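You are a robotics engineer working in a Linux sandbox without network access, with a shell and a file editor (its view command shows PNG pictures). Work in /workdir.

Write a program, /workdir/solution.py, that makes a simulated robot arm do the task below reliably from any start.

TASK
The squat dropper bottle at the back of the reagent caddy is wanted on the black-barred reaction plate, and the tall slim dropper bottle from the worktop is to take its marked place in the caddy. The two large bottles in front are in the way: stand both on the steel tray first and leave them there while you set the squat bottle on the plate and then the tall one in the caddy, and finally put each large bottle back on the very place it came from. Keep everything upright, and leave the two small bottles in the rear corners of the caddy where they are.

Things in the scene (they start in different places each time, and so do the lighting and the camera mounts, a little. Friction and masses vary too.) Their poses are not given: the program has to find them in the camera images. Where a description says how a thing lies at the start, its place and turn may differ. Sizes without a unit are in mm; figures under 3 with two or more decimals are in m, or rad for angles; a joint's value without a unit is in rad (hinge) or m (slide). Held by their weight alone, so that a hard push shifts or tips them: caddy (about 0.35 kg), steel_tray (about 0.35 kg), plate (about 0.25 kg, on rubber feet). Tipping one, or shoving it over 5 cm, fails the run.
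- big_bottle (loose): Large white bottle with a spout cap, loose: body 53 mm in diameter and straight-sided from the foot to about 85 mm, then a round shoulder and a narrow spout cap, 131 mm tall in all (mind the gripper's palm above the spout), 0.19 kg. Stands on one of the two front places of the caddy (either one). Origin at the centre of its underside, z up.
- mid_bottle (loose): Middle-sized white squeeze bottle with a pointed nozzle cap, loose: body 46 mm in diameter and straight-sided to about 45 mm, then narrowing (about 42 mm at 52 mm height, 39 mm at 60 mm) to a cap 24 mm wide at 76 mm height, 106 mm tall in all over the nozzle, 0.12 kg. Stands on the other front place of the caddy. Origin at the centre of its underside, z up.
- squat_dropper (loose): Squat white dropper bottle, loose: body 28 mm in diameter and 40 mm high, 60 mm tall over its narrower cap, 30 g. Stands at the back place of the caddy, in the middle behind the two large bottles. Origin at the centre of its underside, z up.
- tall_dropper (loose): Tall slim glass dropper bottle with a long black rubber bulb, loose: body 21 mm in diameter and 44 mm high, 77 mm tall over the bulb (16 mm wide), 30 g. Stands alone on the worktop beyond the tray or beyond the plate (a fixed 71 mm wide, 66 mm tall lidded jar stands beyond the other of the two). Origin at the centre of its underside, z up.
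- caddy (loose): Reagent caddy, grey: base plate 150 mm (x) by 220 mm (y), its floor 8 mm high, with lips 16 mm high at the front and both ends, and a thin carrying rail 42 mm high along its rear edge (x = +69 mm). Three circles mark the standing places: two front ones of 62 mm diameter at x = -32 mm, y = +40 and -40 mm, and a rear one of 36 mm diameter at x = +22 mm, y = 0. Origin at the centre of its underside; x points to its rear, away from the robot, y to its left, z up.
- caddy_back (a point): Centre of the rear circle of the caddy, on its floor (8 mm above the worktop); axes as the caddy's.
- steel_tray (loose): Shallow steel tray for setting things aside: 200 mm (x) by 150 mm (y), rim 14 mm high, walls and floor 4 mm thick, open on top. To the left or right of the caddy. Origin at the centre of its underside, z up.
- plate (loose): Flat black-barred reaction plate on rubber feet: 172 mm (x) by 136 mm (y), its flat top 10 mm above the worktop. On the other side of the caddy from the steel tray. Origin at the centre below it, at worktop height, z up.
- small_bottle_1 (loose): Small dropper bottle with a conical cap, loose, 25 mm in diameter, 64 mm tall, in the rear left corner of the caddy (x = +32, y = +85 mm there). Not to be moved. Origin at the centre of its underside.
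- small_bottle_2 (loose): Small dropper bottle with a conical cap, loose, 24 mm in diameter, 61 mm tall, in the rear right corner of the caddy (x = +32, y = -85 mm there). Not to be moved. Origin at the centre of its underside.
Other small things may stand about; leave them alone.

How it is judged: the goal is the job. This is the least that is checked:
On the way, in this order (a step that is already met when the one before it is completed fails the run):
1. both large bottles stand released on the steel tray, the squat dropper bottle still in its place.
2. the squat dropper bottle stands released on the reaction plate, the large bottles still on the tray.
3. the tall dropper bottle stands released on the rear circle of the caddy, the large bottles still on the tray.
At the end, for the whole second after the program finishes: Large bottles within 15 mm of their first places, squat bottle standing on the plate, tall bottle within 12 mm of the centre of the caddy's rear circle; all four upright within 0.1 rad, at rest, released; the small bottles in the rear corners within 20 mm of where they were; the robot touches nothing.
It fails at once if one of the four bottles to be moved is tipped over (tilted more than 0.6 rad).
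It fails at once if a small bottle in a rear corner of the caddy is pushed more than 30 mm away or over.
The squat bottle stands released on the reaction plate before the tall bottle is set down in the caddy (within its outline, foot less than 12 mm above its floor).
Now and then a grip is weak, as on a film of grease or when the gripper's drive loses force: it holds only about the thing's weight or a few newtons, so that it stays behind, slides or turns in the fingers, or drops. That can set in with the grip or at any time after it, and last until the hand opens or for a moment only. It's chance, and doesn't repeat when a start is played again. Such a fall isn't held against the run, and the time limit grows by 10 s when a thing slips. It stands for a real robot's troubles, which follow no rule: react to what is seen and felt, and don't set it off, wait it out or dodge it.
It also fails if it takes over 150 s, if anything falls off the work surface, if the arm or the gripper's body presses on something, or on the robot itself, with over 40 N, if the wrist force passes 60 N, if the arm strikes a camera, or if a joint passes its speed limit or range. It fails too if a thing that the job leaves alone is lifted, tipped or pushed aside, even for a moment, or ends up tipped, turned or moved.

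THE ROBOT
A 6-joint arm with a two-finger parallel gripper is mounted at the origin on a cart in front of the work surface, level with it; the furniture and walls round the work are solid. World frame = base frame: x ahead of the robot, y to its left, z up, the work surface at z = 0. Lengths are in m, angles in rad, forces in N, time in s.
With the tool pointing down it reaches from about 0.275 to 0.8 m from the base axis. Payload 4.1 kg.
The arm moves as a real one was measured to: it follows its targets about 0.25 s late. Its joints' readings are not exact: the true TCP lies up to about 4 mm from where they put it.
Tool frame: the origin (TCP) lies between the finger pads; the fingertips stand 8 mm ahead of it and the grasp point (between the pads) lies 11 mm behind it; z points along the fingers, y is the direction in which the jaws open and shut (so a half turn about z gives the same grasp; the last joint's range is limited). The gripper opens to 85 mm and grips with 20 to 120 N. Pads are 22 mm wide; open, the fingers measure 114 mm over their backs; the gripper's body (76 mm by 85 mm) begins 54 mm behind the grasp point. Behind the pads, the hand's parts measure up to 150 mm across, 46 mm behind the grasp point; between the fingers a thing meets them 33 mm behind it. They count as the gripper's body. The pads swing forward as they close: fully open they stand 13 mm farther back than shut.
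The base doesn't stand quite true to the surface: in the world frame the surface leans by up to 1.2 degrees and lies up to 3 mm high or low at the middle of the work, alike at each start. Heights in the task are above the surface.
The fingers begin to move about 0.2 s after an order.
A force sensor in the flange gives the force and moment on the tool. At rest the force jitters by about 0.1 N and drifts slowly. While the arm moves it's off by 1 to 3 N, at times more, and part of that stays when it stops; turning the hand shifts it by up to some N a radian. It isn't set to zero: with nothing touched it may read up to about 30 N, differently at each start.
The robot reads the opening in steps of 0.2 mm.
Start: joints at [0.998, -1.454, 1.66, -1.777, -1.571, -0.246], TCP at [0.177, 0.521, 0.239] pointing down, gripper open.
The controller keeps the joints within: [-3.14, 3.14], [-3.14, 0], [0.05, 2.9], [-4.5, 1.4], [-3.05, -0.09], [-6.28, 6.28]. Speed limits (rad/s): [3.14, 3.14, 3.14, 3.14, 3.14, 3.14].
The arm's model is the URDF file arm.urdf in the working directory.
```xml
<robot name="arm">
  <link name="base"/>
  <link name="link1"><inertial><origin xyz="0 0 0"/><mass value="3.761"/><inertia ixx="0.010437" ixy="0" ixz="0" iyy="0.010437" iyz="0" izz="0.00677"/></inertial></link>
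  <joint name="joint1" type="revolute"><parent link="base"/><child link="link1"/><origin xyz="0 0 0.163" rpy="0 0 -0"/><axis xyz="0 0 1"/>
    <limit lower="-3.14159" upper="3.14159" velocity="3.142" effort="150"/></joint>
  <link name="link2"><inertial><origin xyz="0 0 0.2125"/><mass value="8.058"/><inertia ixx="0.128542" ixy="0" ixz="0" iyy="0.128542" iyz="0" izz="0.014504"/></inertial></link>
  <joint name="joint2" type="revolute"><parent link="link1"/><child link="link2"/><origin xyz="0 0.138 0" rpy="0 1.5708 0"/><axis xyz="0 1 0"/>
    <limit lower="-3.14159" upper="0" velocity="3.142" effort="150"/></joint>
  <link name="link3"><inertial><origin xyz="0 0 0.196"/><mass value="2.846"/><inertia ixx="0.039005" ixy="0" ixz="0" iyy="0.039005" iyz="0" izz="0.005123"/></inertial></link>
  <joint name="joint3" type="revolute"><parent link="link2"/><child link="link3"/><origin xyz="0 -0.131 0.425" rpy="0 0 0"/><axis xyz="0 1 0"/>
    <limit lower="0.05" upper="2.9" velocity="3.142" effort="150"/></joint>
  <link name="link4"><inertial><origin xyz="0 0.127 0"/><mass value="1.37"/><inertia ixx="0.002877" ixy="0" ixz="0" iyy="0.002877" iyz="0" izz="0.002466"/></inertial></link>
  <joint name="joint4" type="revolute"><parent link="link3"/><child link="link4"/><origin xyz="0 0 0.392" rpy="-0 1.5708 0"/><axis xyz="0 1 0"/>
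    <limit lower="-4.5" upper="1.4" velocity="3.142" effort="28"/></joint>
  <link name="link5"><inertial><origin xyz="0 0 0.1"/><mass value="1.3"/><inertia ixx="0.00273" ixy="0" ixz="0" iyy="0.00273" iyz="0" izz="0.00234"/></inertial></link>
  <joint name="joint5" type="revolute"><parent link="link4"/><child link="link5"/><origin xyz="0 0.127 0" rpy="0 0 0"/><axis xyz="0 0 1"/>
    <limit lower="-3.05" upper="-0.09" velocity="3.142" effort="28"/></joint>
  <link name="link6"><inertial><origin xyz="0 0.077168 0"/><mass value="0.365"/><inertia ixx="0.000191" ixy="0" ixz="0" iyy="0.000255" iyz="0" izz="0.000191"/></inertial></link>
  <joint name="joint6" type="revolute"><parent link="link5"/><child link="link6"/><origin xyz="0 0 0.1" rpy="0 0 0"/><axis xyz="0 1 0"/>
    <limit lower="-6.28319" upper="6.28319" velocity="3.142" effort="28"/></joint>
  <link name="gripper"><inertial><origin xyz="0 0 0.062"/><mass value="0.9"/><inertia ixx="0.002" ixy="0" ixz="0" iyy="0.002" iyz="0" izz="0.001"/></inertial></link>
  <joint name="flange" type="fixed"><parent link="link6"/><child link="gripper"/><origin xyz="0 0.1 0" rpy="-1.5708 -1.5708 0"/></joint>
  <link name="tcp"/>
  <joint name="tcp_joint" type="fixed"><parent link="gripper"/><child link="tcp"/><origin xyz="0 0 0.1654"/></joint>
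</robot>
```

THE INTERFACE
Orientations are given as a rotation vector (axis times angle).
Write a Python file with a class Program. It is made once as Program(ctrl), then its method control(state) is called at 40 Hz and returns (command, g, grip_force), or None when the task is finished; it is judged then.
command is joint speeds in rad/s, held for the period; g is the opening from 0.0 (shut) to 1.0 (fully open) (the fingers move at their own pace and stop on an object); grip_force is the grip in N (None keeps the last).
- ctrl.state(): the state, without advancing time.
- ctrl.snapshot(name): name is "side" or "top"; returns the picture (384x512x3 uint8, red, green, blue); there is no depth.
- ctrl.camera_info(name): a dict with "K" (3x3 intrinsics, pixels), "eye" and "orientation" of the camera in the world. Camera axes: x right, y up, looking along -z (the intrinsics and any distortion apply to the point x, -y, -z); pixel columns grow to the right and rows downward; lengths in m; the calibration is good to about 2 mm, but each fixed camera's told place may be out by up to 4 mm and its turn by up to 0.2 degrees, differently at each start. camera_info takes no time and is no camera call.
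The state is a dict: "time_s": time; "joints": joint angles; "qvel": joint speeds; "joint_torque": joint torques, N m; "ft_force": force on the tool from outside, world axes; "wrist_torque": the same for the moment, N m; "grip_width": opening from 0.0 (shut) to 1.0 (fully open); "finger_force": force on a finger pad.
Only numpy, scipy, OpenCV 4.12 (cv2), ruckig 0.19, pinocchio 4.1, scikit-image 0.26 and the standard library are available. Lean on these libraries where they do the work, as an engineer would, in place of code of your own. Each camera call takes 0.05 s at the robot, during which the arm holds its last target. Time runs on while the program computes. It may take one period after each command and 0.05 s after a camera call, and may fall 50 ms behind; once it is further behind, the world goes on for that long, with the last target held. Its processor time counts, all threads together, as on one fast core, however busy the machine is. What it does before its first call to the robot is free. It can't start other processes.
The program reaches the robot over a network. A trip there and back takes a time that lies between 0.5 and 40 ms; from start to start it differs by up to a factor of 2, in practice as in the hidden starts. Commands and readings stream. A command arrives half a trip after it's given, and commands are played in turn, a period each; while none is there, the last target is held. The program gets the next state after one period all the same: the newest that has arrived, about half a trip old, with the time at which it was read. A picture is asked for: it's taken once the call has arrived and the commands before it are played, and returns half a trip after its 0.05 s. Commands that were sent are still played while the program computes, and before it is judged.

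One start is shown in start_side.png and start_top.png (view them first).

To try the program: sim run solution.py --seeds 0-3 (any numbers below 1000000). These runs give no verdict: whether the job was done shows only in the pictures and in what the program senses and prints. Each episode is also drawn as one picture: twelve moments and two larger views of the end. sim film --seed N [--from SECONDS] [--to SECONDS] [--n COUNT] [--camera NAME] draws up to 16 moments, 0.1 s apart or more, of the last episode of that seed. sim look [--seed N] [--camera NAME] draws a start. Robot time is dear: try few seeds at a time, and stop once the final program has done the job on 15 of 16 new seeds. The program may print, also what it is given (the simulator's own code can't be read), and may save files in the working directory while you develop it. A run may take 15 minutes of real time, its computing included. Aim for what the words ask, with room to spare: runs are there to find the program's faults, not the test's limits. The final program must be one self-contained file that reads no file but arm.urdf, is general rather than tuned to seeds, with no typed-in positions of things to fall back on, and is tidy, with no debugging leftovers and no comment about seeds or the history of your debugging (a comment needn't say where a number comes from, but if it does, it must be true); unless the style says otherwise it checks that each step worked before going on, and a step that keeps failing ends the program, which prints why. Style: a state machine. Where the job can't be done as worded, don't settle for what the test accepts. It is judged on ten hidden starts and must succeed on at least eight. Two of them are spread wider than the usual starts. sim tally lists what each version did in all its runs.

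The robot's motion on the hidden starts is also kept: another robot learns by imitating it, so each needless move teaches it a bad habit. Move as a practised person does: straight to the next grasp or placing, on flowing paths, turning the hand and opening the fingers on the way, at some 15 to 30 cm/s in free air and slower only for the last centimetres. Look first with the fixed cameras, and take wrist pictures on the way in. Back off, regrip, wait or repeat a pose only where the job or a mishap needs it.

View /workdir/start_side.png

View /workdir/start_top.png

```bash
cd /workdir; ls -la; sim --help; nproc; python3 -c "import sys;print(sys.version)"; python3 -c "import matplotlib"
```

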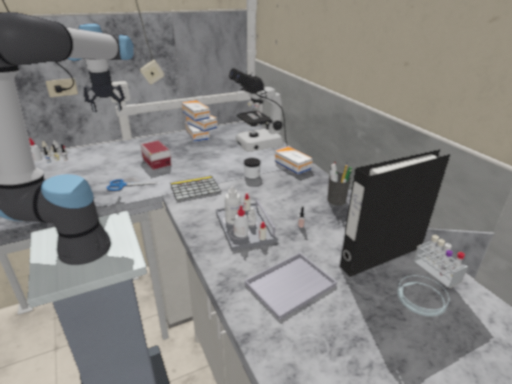

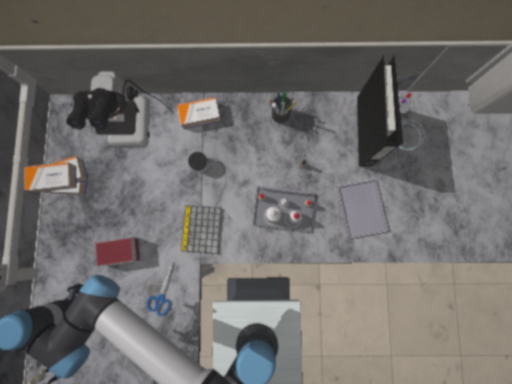

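```text
total 484
drwxr-xr-x  3 agent agent   4096 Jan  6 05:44 .
drwxr-xr-x 23 root  root    4096 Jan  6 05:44 ..
-rw-r--r--  1 agent agent   2853 Jan  1  1970 arm.urdf
drwxr-xr-x  2 agent agent   4096 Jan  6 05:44 pics
-rw-r--r--  1 agent agent 230363 Jan  1  1970 start_side.png
-rw-r--r--  1 agent agent 245297 Jan  1  1970 start_top.png
usage: sim [-h] {run,look,film,tally} ...

positional arguments:
  {run,look,film,tally}

options:
  -h, --help            show this help message and exit
4
3.13.15 (main, Aug  5 2026, 12:25:43) [GCC 15.3.0]
Traceback (most recent call last):
  File "<string>", line 1, in <module>
    import matplotlib
ModuleNotFoundError: No module named 'matplotlib'
```

```bash
cd /workdir; sim run --help; sim look --help; sim film --help; ls pics; mkdir -p dev data
cat > dev/grab.py <<'E'
import numpy as np, cv2, pickle, time, os, glob
class Program:
    def __init__(s,ctrl):
        s.c=ctrl
        d={}
        d['state']=ctrl.state()
        for n in('side','top'):
            d[n]=[ctrl.snapshot(n) for i in range(2)]; d[n+'_info']=ctrl.camera_info(n)
        print(d['state'],d['side_info'],d['top_info'])
        pickle.dump(d,open('/workdir/data/g_%d.pkl'%(time.time()*1000),'wb'))
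    def control(s,st): return None
E
sim run dev/grab.py --seeds 0-1; ls data pics
```

```text
usage: sim run [-h] [--seeds SEEDS] [--film] program

positional arguments:
  program

options:
  -h, --help     show this help message and exit
  --seeds SEEDS
  --film
usage: sim look [-h] [--seed SEED] [--camera CAMERA]

options:
  -h, --help       show this help message and exit
  --seed SEED
  --camera CAMERA
usage: sim film [-h] [--seed SEED] [--from START] [--to STOP] [--n N]
                [--camera CAMERA]

options:
  -h, --help       show this help message and exit
  --seed SEED
  --from START
  --to STOP
  --n N
  --camera CAMERA
seed 0: ran (1.5 s)
  peaks (forces smoothed over 0.04 s; joint_speed as a share of its limit): {'wrist_N': 0.02, 'joint_speed': 0.0}
  printed:
    {'time_s': 0.0, 'joints': array([ 0.997884, -1.453512,  1.66002 , -1.777296, -1.5708  , -0.246132]), 'qvel': array([ 0.00208254, -0.00085357, -0.00332866, -0.00157468, -0.00205324,
           -0.0003531 ]), 'joint_torque': array([ 8.21827912e-02, -2.82353927e+01, -2.26221909e+01, -2.52178804e+00,
           -1.13377737e-02,  6.93827074e-03]), 'ft_force': array([  8.71403394,  16.32925684, -27.32476854]), 'wrist_torque': array([ 0.40861276, -0.51242688, -0.17506252]), 'finger_force': 0.0, 'grip_width': 0.9991686182669789} {'K': array([[369.45215136,   0.        , 256.9379351 ],
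           [  0.        , 369.45215136, 192.53879286],
           [  0.        ,   0.        ,   1.        ]]), 'eye': array([ 0.0404542 , -1.02910798,  0.68276807]), 'orientation': array([ 1.04295284, -0.24140047, -0.45361648])} {'K': array([[358.98997388,   0.        , 258.45141111],
           [  0.        , 358.98997388, 187.28367368],
           [  0.        ,   0.        ,   1.        ]]), 'eye': array([0.35617154, 0.00596639, 1.33511237]), 'orientation': array([ 0.14012297, -0.13212118, -1.56289616])}
seed 1: ran (1.5 s)
  peaks (forces smoothed over 0.04 s; joint_speed as a share of its limit): {'wrist_N': 0.02, 'joint_speed': 0.0}
  printed:
    {'time_s': 0.0, 'joints': array([ 0.997908, -1.453488,  1.660008, -1.777308, -1.5708  , -0.246096]), 'qvel': array([-0.00030837,  0.00083186, -0.00281872, -0.00027962,  0.00459992,
            0.00266368]), 'joint_torque': array([ 8.59418822e-02, -2.82581239e+01, -2.26136114e+01, -2.51921371e+00,
            7.81771707e-03,  1.61470155e-02]), 'ft_force': array([  2.31590536, -15.86598131,  -7.05412367]), 'wrist_torque': array([-0.16884611,  0.06200381, -0.18238182]), 'finger_force': 0.0, 'grip_width': 0.9991686182669789} {'K': array([[369.45215136,   0.        , 256.9379351 ],
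           [  0.        , 369.45215136, 192.53879286],
           [  0.        ,   0.        ,   1.        ]]), 'eye': array([ 0.05792495, -1.02407363,  0.70580944]), 'orientation': array([ 1.00898284, -0.23542591, -0.43785999])} {'K': array([[358.98997388,   0.        , 258.45141111],
           [  0.        , 358.98997388, 187.28367368],
           [  0.        ,   0.        ,   1.        ]]), 'eye': array([ 0.35842844, -0.00545811,  1.33213997]), 'orientation': array([ 0.11753862, -0.11659541, -1.58694359])}
2 run
data:
g_1799214299744.pkl
g_1799214299869.pkl

pics:
```

```bash
cd /workdir; sim look --seed 2; sim look --seed 2 --camera top; ls -la pics; rm data/*; sed -i '/print(/d; s/range(2)/range(3)/' dev/grab.py; sim run dev/grab.py --seeds 0-15 | tail -3; ls data; sim tally
```

```text
picture: /workdir/pics/look_1.png
picture: /workdir/pics/look_2.png
total 488
drwxr-xr-x 2 agent agent   4096 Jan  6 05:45 .
drwxr-xr-x 5 agent agent   4096 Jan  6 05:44 ..
-rw-r--r-- 1 agent agent 230447 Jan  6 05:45 look_1.png
-rw-r--r-- 1 agent agent 256519 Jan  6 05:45 look_2.png
seed 15: ran (1.6 s)
  peaks (forces smoothed over 0.04 s; joint_speed as a share of its limit): {'wrist_N': 0.02, 'joint_speed': 0.0}
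16 run
g_1799214316298.pkl
g_1799214316523.pkl
g_1799214318985.pkl
g_1799214321580.pkl
g_1799214324896.pkl
g_1799214325065.pkl
g_1799214327341.pkl
g_1799214331503.pkl
g_1799214335711.pkl
g_1799214340556.pkl
g_1799214340985.pkl
g_1799214343616.pkl
g_1799214343713.pkl
g_1799214347874.pkl
g_1799214348515.pkl
g_1799214354821.pkl
version 1, dev/grab.py: 2 runs, on seeds 0-1; peak wrist force 0 N, highest fall 0 mm, largest shift of a thing to be left alone 1 mm
version 2, dev/grab.py: 16 runs, on seeds 0-15; peak wrist force 0 N, highest fall 0 mm, largest shift of a thing to be left alone 2 mm
The program as it stands hasn't run.
```

```bash
cd /workdir; cat > dev/common.py <<'E'
import numpy as np, cv2, pickle, glob
from scipy.spatial.transform import Rotation as Rot
def load():
    return [pickle.load(open(f,'rb')) for f in sorted(glob.glob('/workdir/data/g_*.pkl'))]
def proj(info,P):
    R=Rot.from_rotvec(info['orientation']).as_matrix()
    c=(np.asarray(P)-info['eye'])@R*np.array([1,-1,-1])
    K=info['K']
    return np.stack([K[0,0]*c[...,0]/c[...,2]+K[0,2],K[1,1]*c[...,1]/c[...,2]+K[1,2]],-1)
def ortho(img,info,z=0,res=.001,x=(.25,.9),y=(-.55,.55)):
    X,Y=np.meshgrid(np.arange(x[1],x[0],-res),np.arange(y[1],y[0],-res),indexing='ij')
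    uv=proj(info,np.stack([X,Y,X*0+z],-1)).astype('f')
    return cv2.remap(img,uv[...,0],uv[...,1],cv2.INTER_CUBIC)
def save(n,im): cv2.imwrite('/workdir/pics/'+n+'.png',np.ascontiguousarray(im[...,::-1]))
def grid(ims,c):
    while len(ims)%c: ims.append(ims[0]*0)
    return np.vstack([np.hstack(ims[i:i+c]) for i in range(0,len(ims),c)])
E
cd dev; python3 -c "
from common import *
D=load()
save('o',grid([ortho(d['top'][0],d['top_info'],res=.002) for d in D],4))
save('s',grid([cv2.resize(d['side'][0][130:340,130:400],None,fx=2,fy=2,interpolation=cv2.INTER_CUBIC) for d in D],4))
d=D[0]
print(np.std(d['top'][0].astype(float)-d['top'][1]))
"
```

View /workdir/pics/o.png

View /workdir/pics/s.png

```text
1.257218762432947
```

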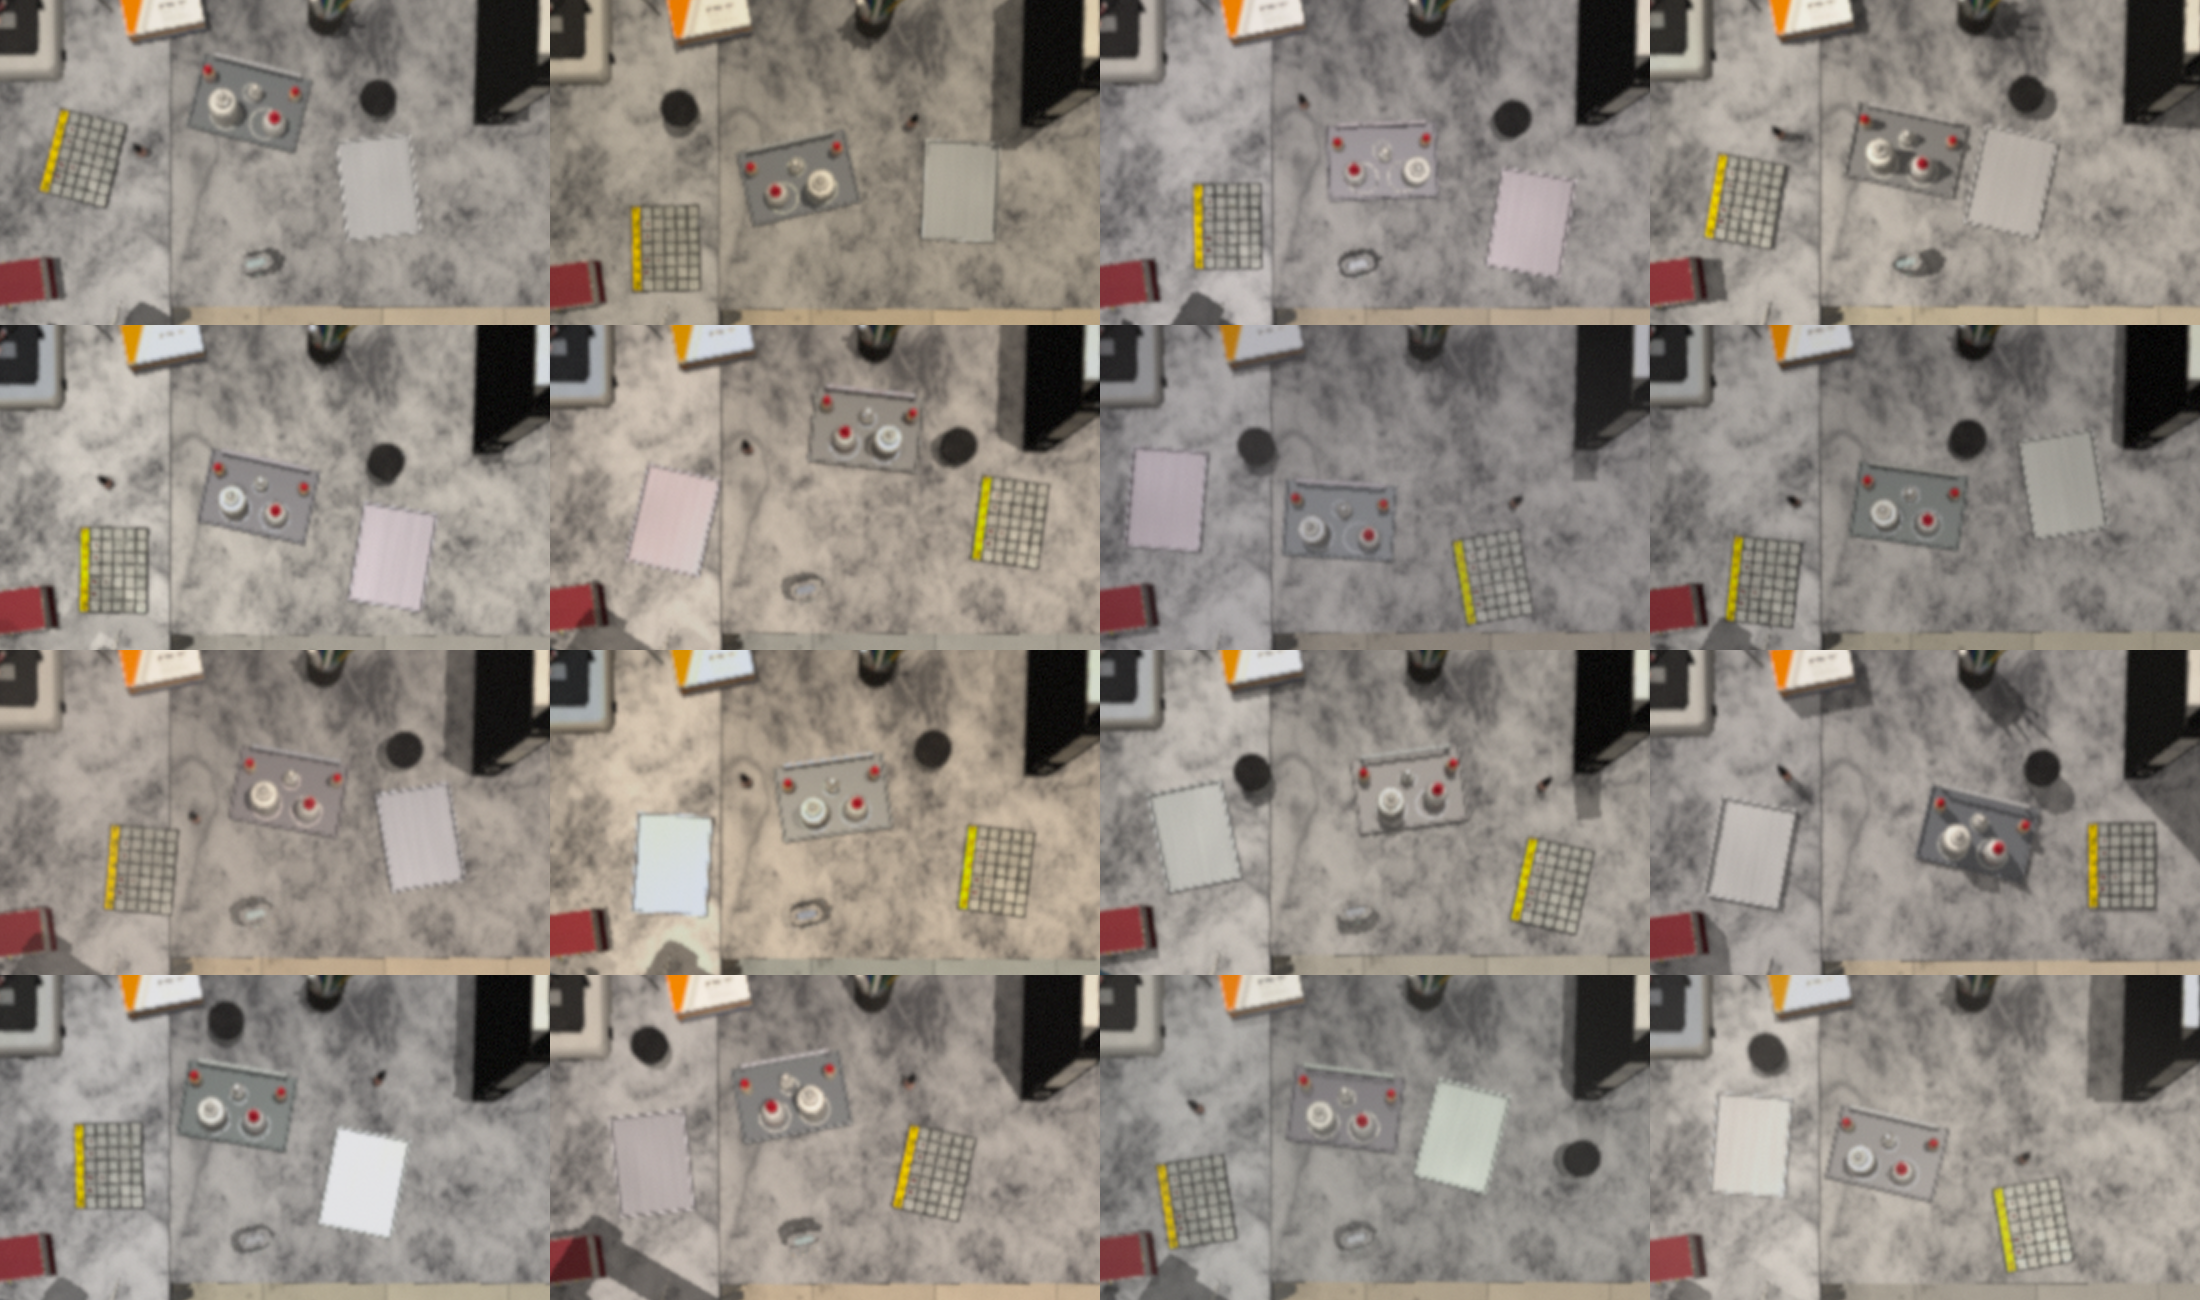

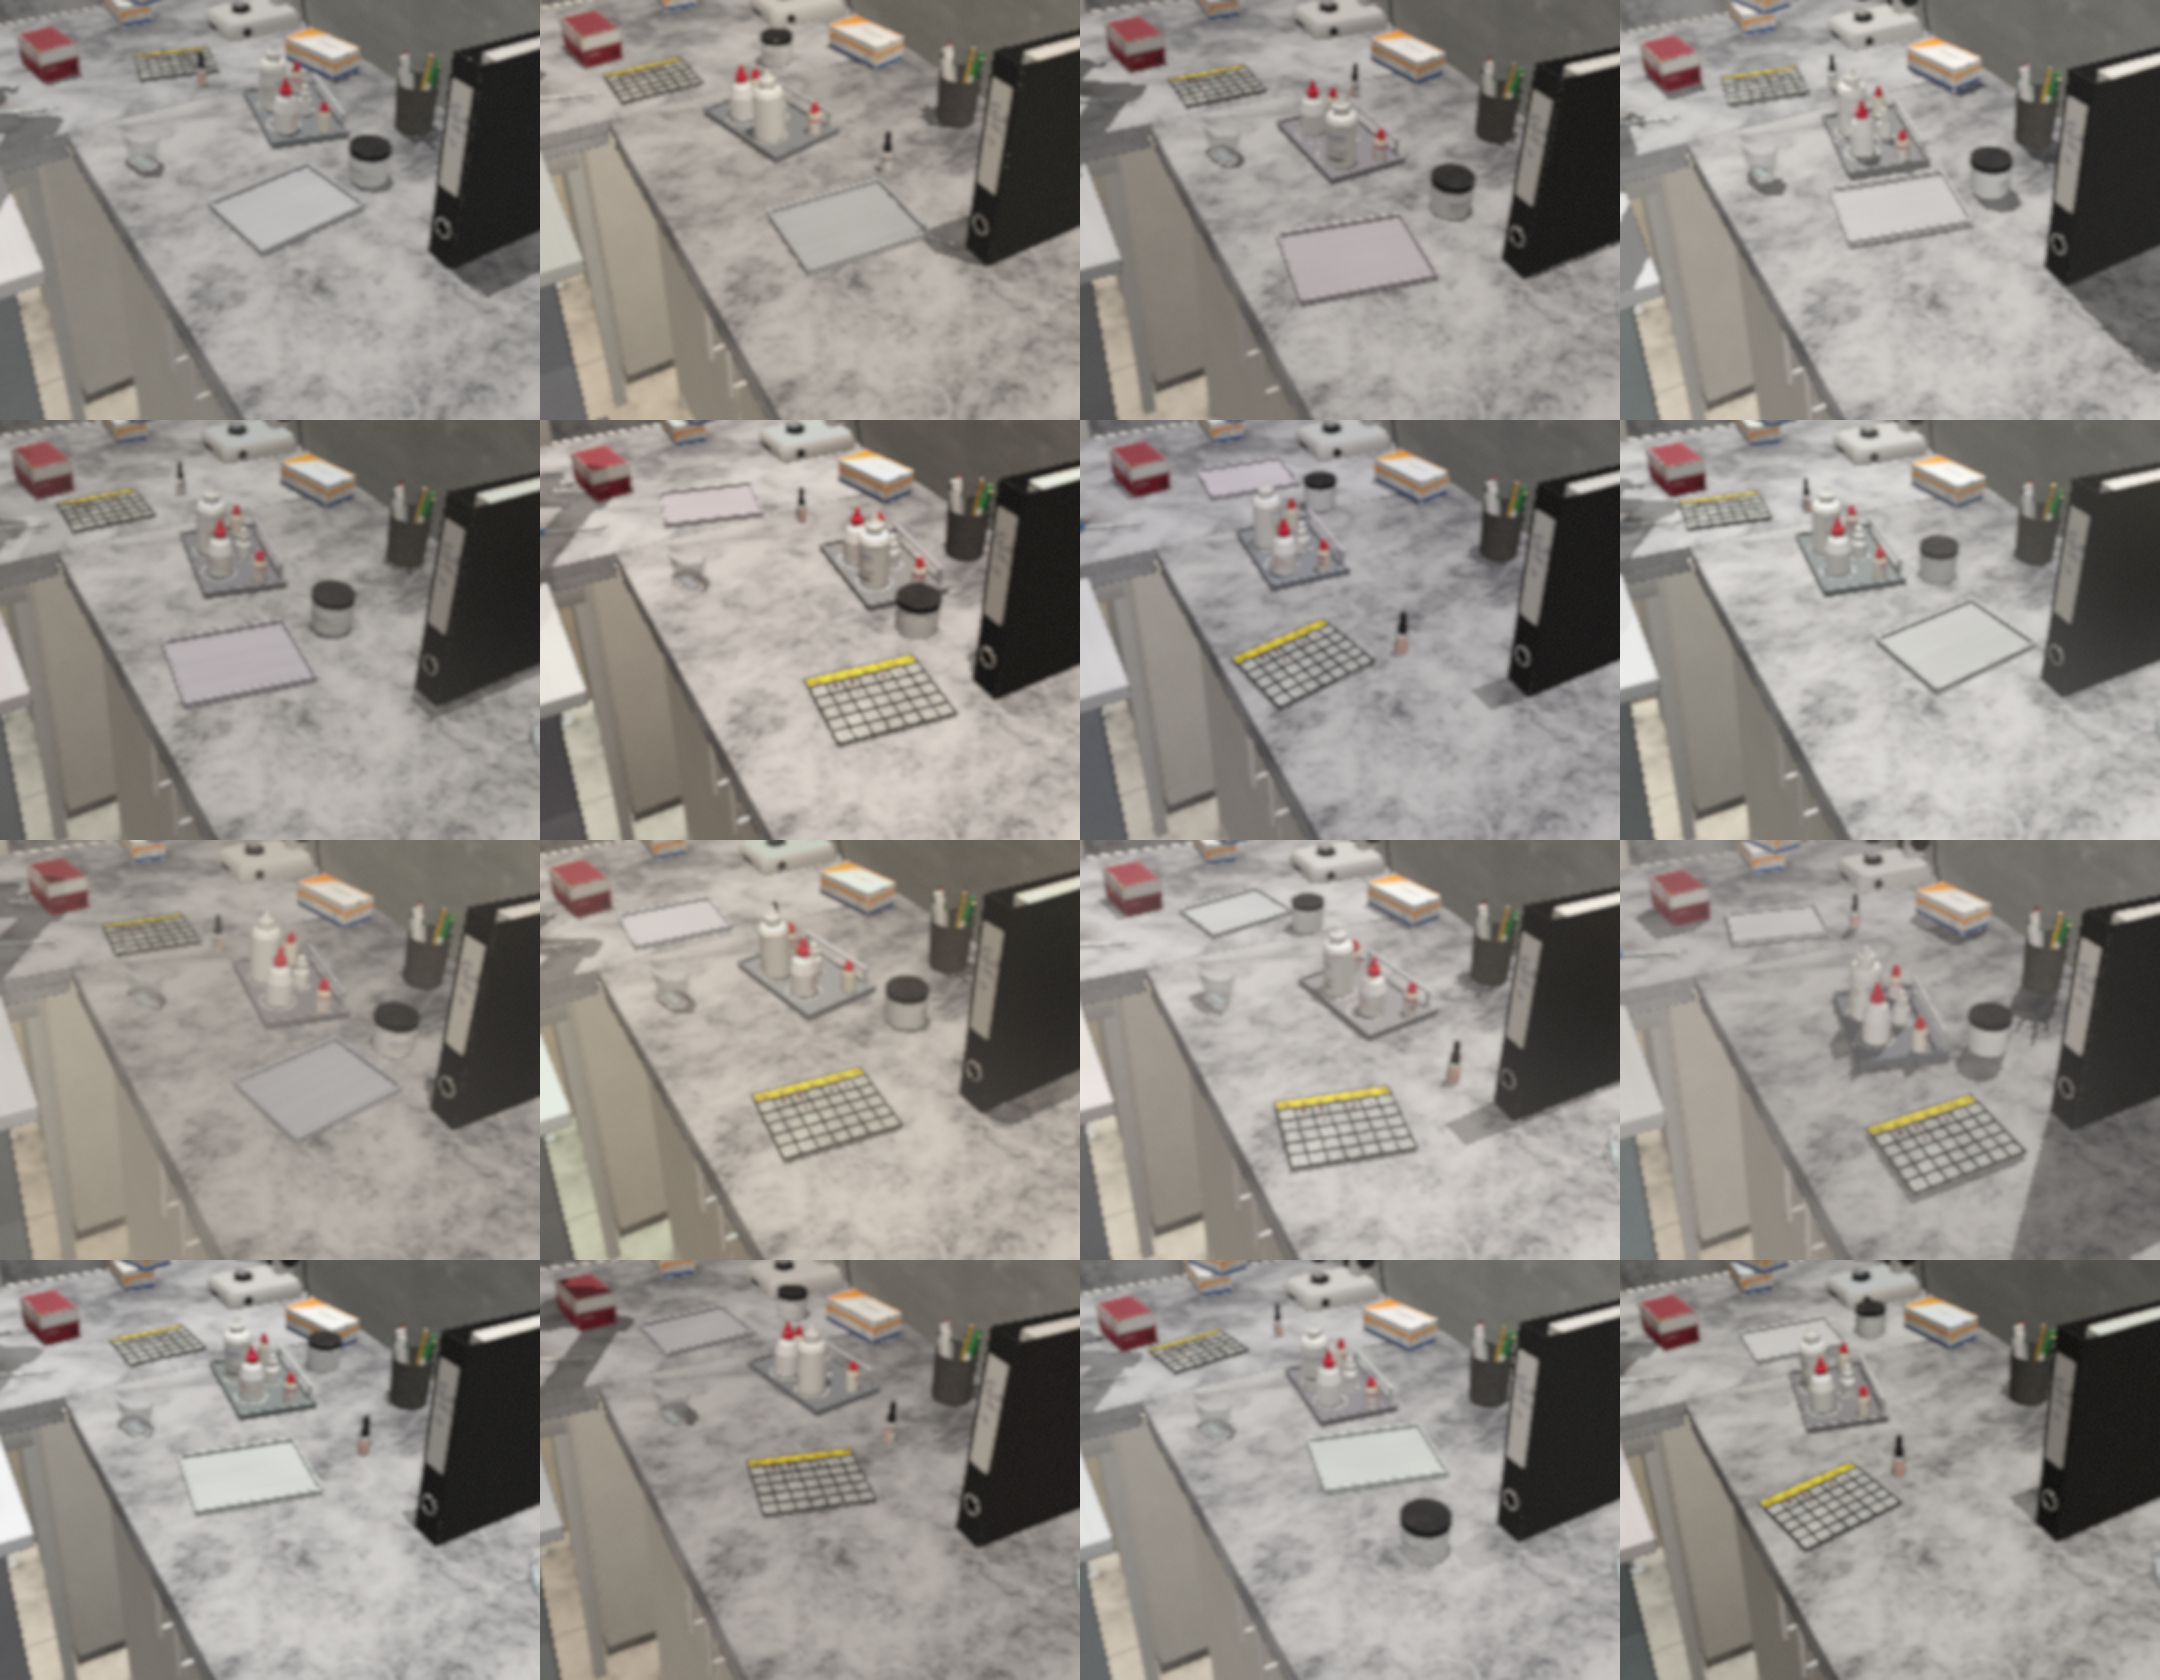

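```bash
cd /workdir/dev; python3 -c "
from common import *
D=load()
ims=[]
for i in (1,3,10,11):
  d=D[i]
  t=np.mean(d['top'],0).astype('u1'); s=np.mean(d['side'],0).astype('u1')
  ims.append(cv2.resize(t[130:230,170:350],None,fx=6,fy=6,interpolation=cv2.INTER_CUBIC))
  ims.append(cv2.resize(s[145:245,180:360],None,fx=6,fy=6,interpolation=cv2.INTER_CUBIC))
save('z',grid(ims,2))
save('f',np.hstack([cv2.resize(D[0][n][0],None,fx=2,fy=2,interpolation=cv2.INTER_CUBIC) for n in ('top','side')]))
for d in D: print(d['top_info']['eye'].round(3),d['side_info']['eye'].round(3),d['top_info']['K'][0].round(1))
"
```

View /workdir/pics/z.png

View /workdir/pics/f.png

```text
[0.356 0.006 1.335] [ 0.04  -1.029  0.683] [359.    0.  258.5]
[ 0.358 -0.005  1.332] [ 0.058 -1.024  0.706] [359.    0.  258.5]
[ 0.358 -0.013  1.354] [ 0.04  -1.034  0.697] [359.    0.  258.5]
[ 0.343 -0.012  1.359] [ 0.062 -1.03   0.701] [359.    0.  258.5]
[ 0.36  -0.007  1.33 ] [ 0.047 -1.022  0.706] [359.    0.  258.5]
[ 0.334 -0.007  1.359] [ 0.07  -1.034  0.691] [359.    0.  258.5]
[ 0.343 -0.026  1.358] [ 0.044 -1.036  0.705] [359.    0.  258.5]
[0.36  0.005 1.328] [ 0.043 -1.049  0.676] [359.    0.  258.5]
[ 0.346 -0.009  1.362] [ 0.055 -1.011  0.681] [359.    0.  258.5]
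[3.330e-01 1.000e-03 1.349e+00] [ 0.069 -1.02   0.698] [359.    0.  258.5]
[ 0.33  -0.012  1.355] [ 0.06 -1.05  0.69] [359.    0.  258.5]
[ 0.336 -0.008  1.329] [ 0.045 -1.032  0.686] [359.    0.  258.5]
[ 0.34  -0.015  1.361] [ 0.064 -1.042  0.701] [359.    0.  258.5]
[ 0.334 -0.012  1.329] [ 0.074 -1.015  0.687] [359.    0.  258.5]
[ 0.358 -0.021  1.337] [ 0.068 -1.047  0.685] [359.    0.  258.5]
[ 0.336 -0.022  1.328] [ 0.073 -1.047  0.7  ] [359.    0.  258.5]
```

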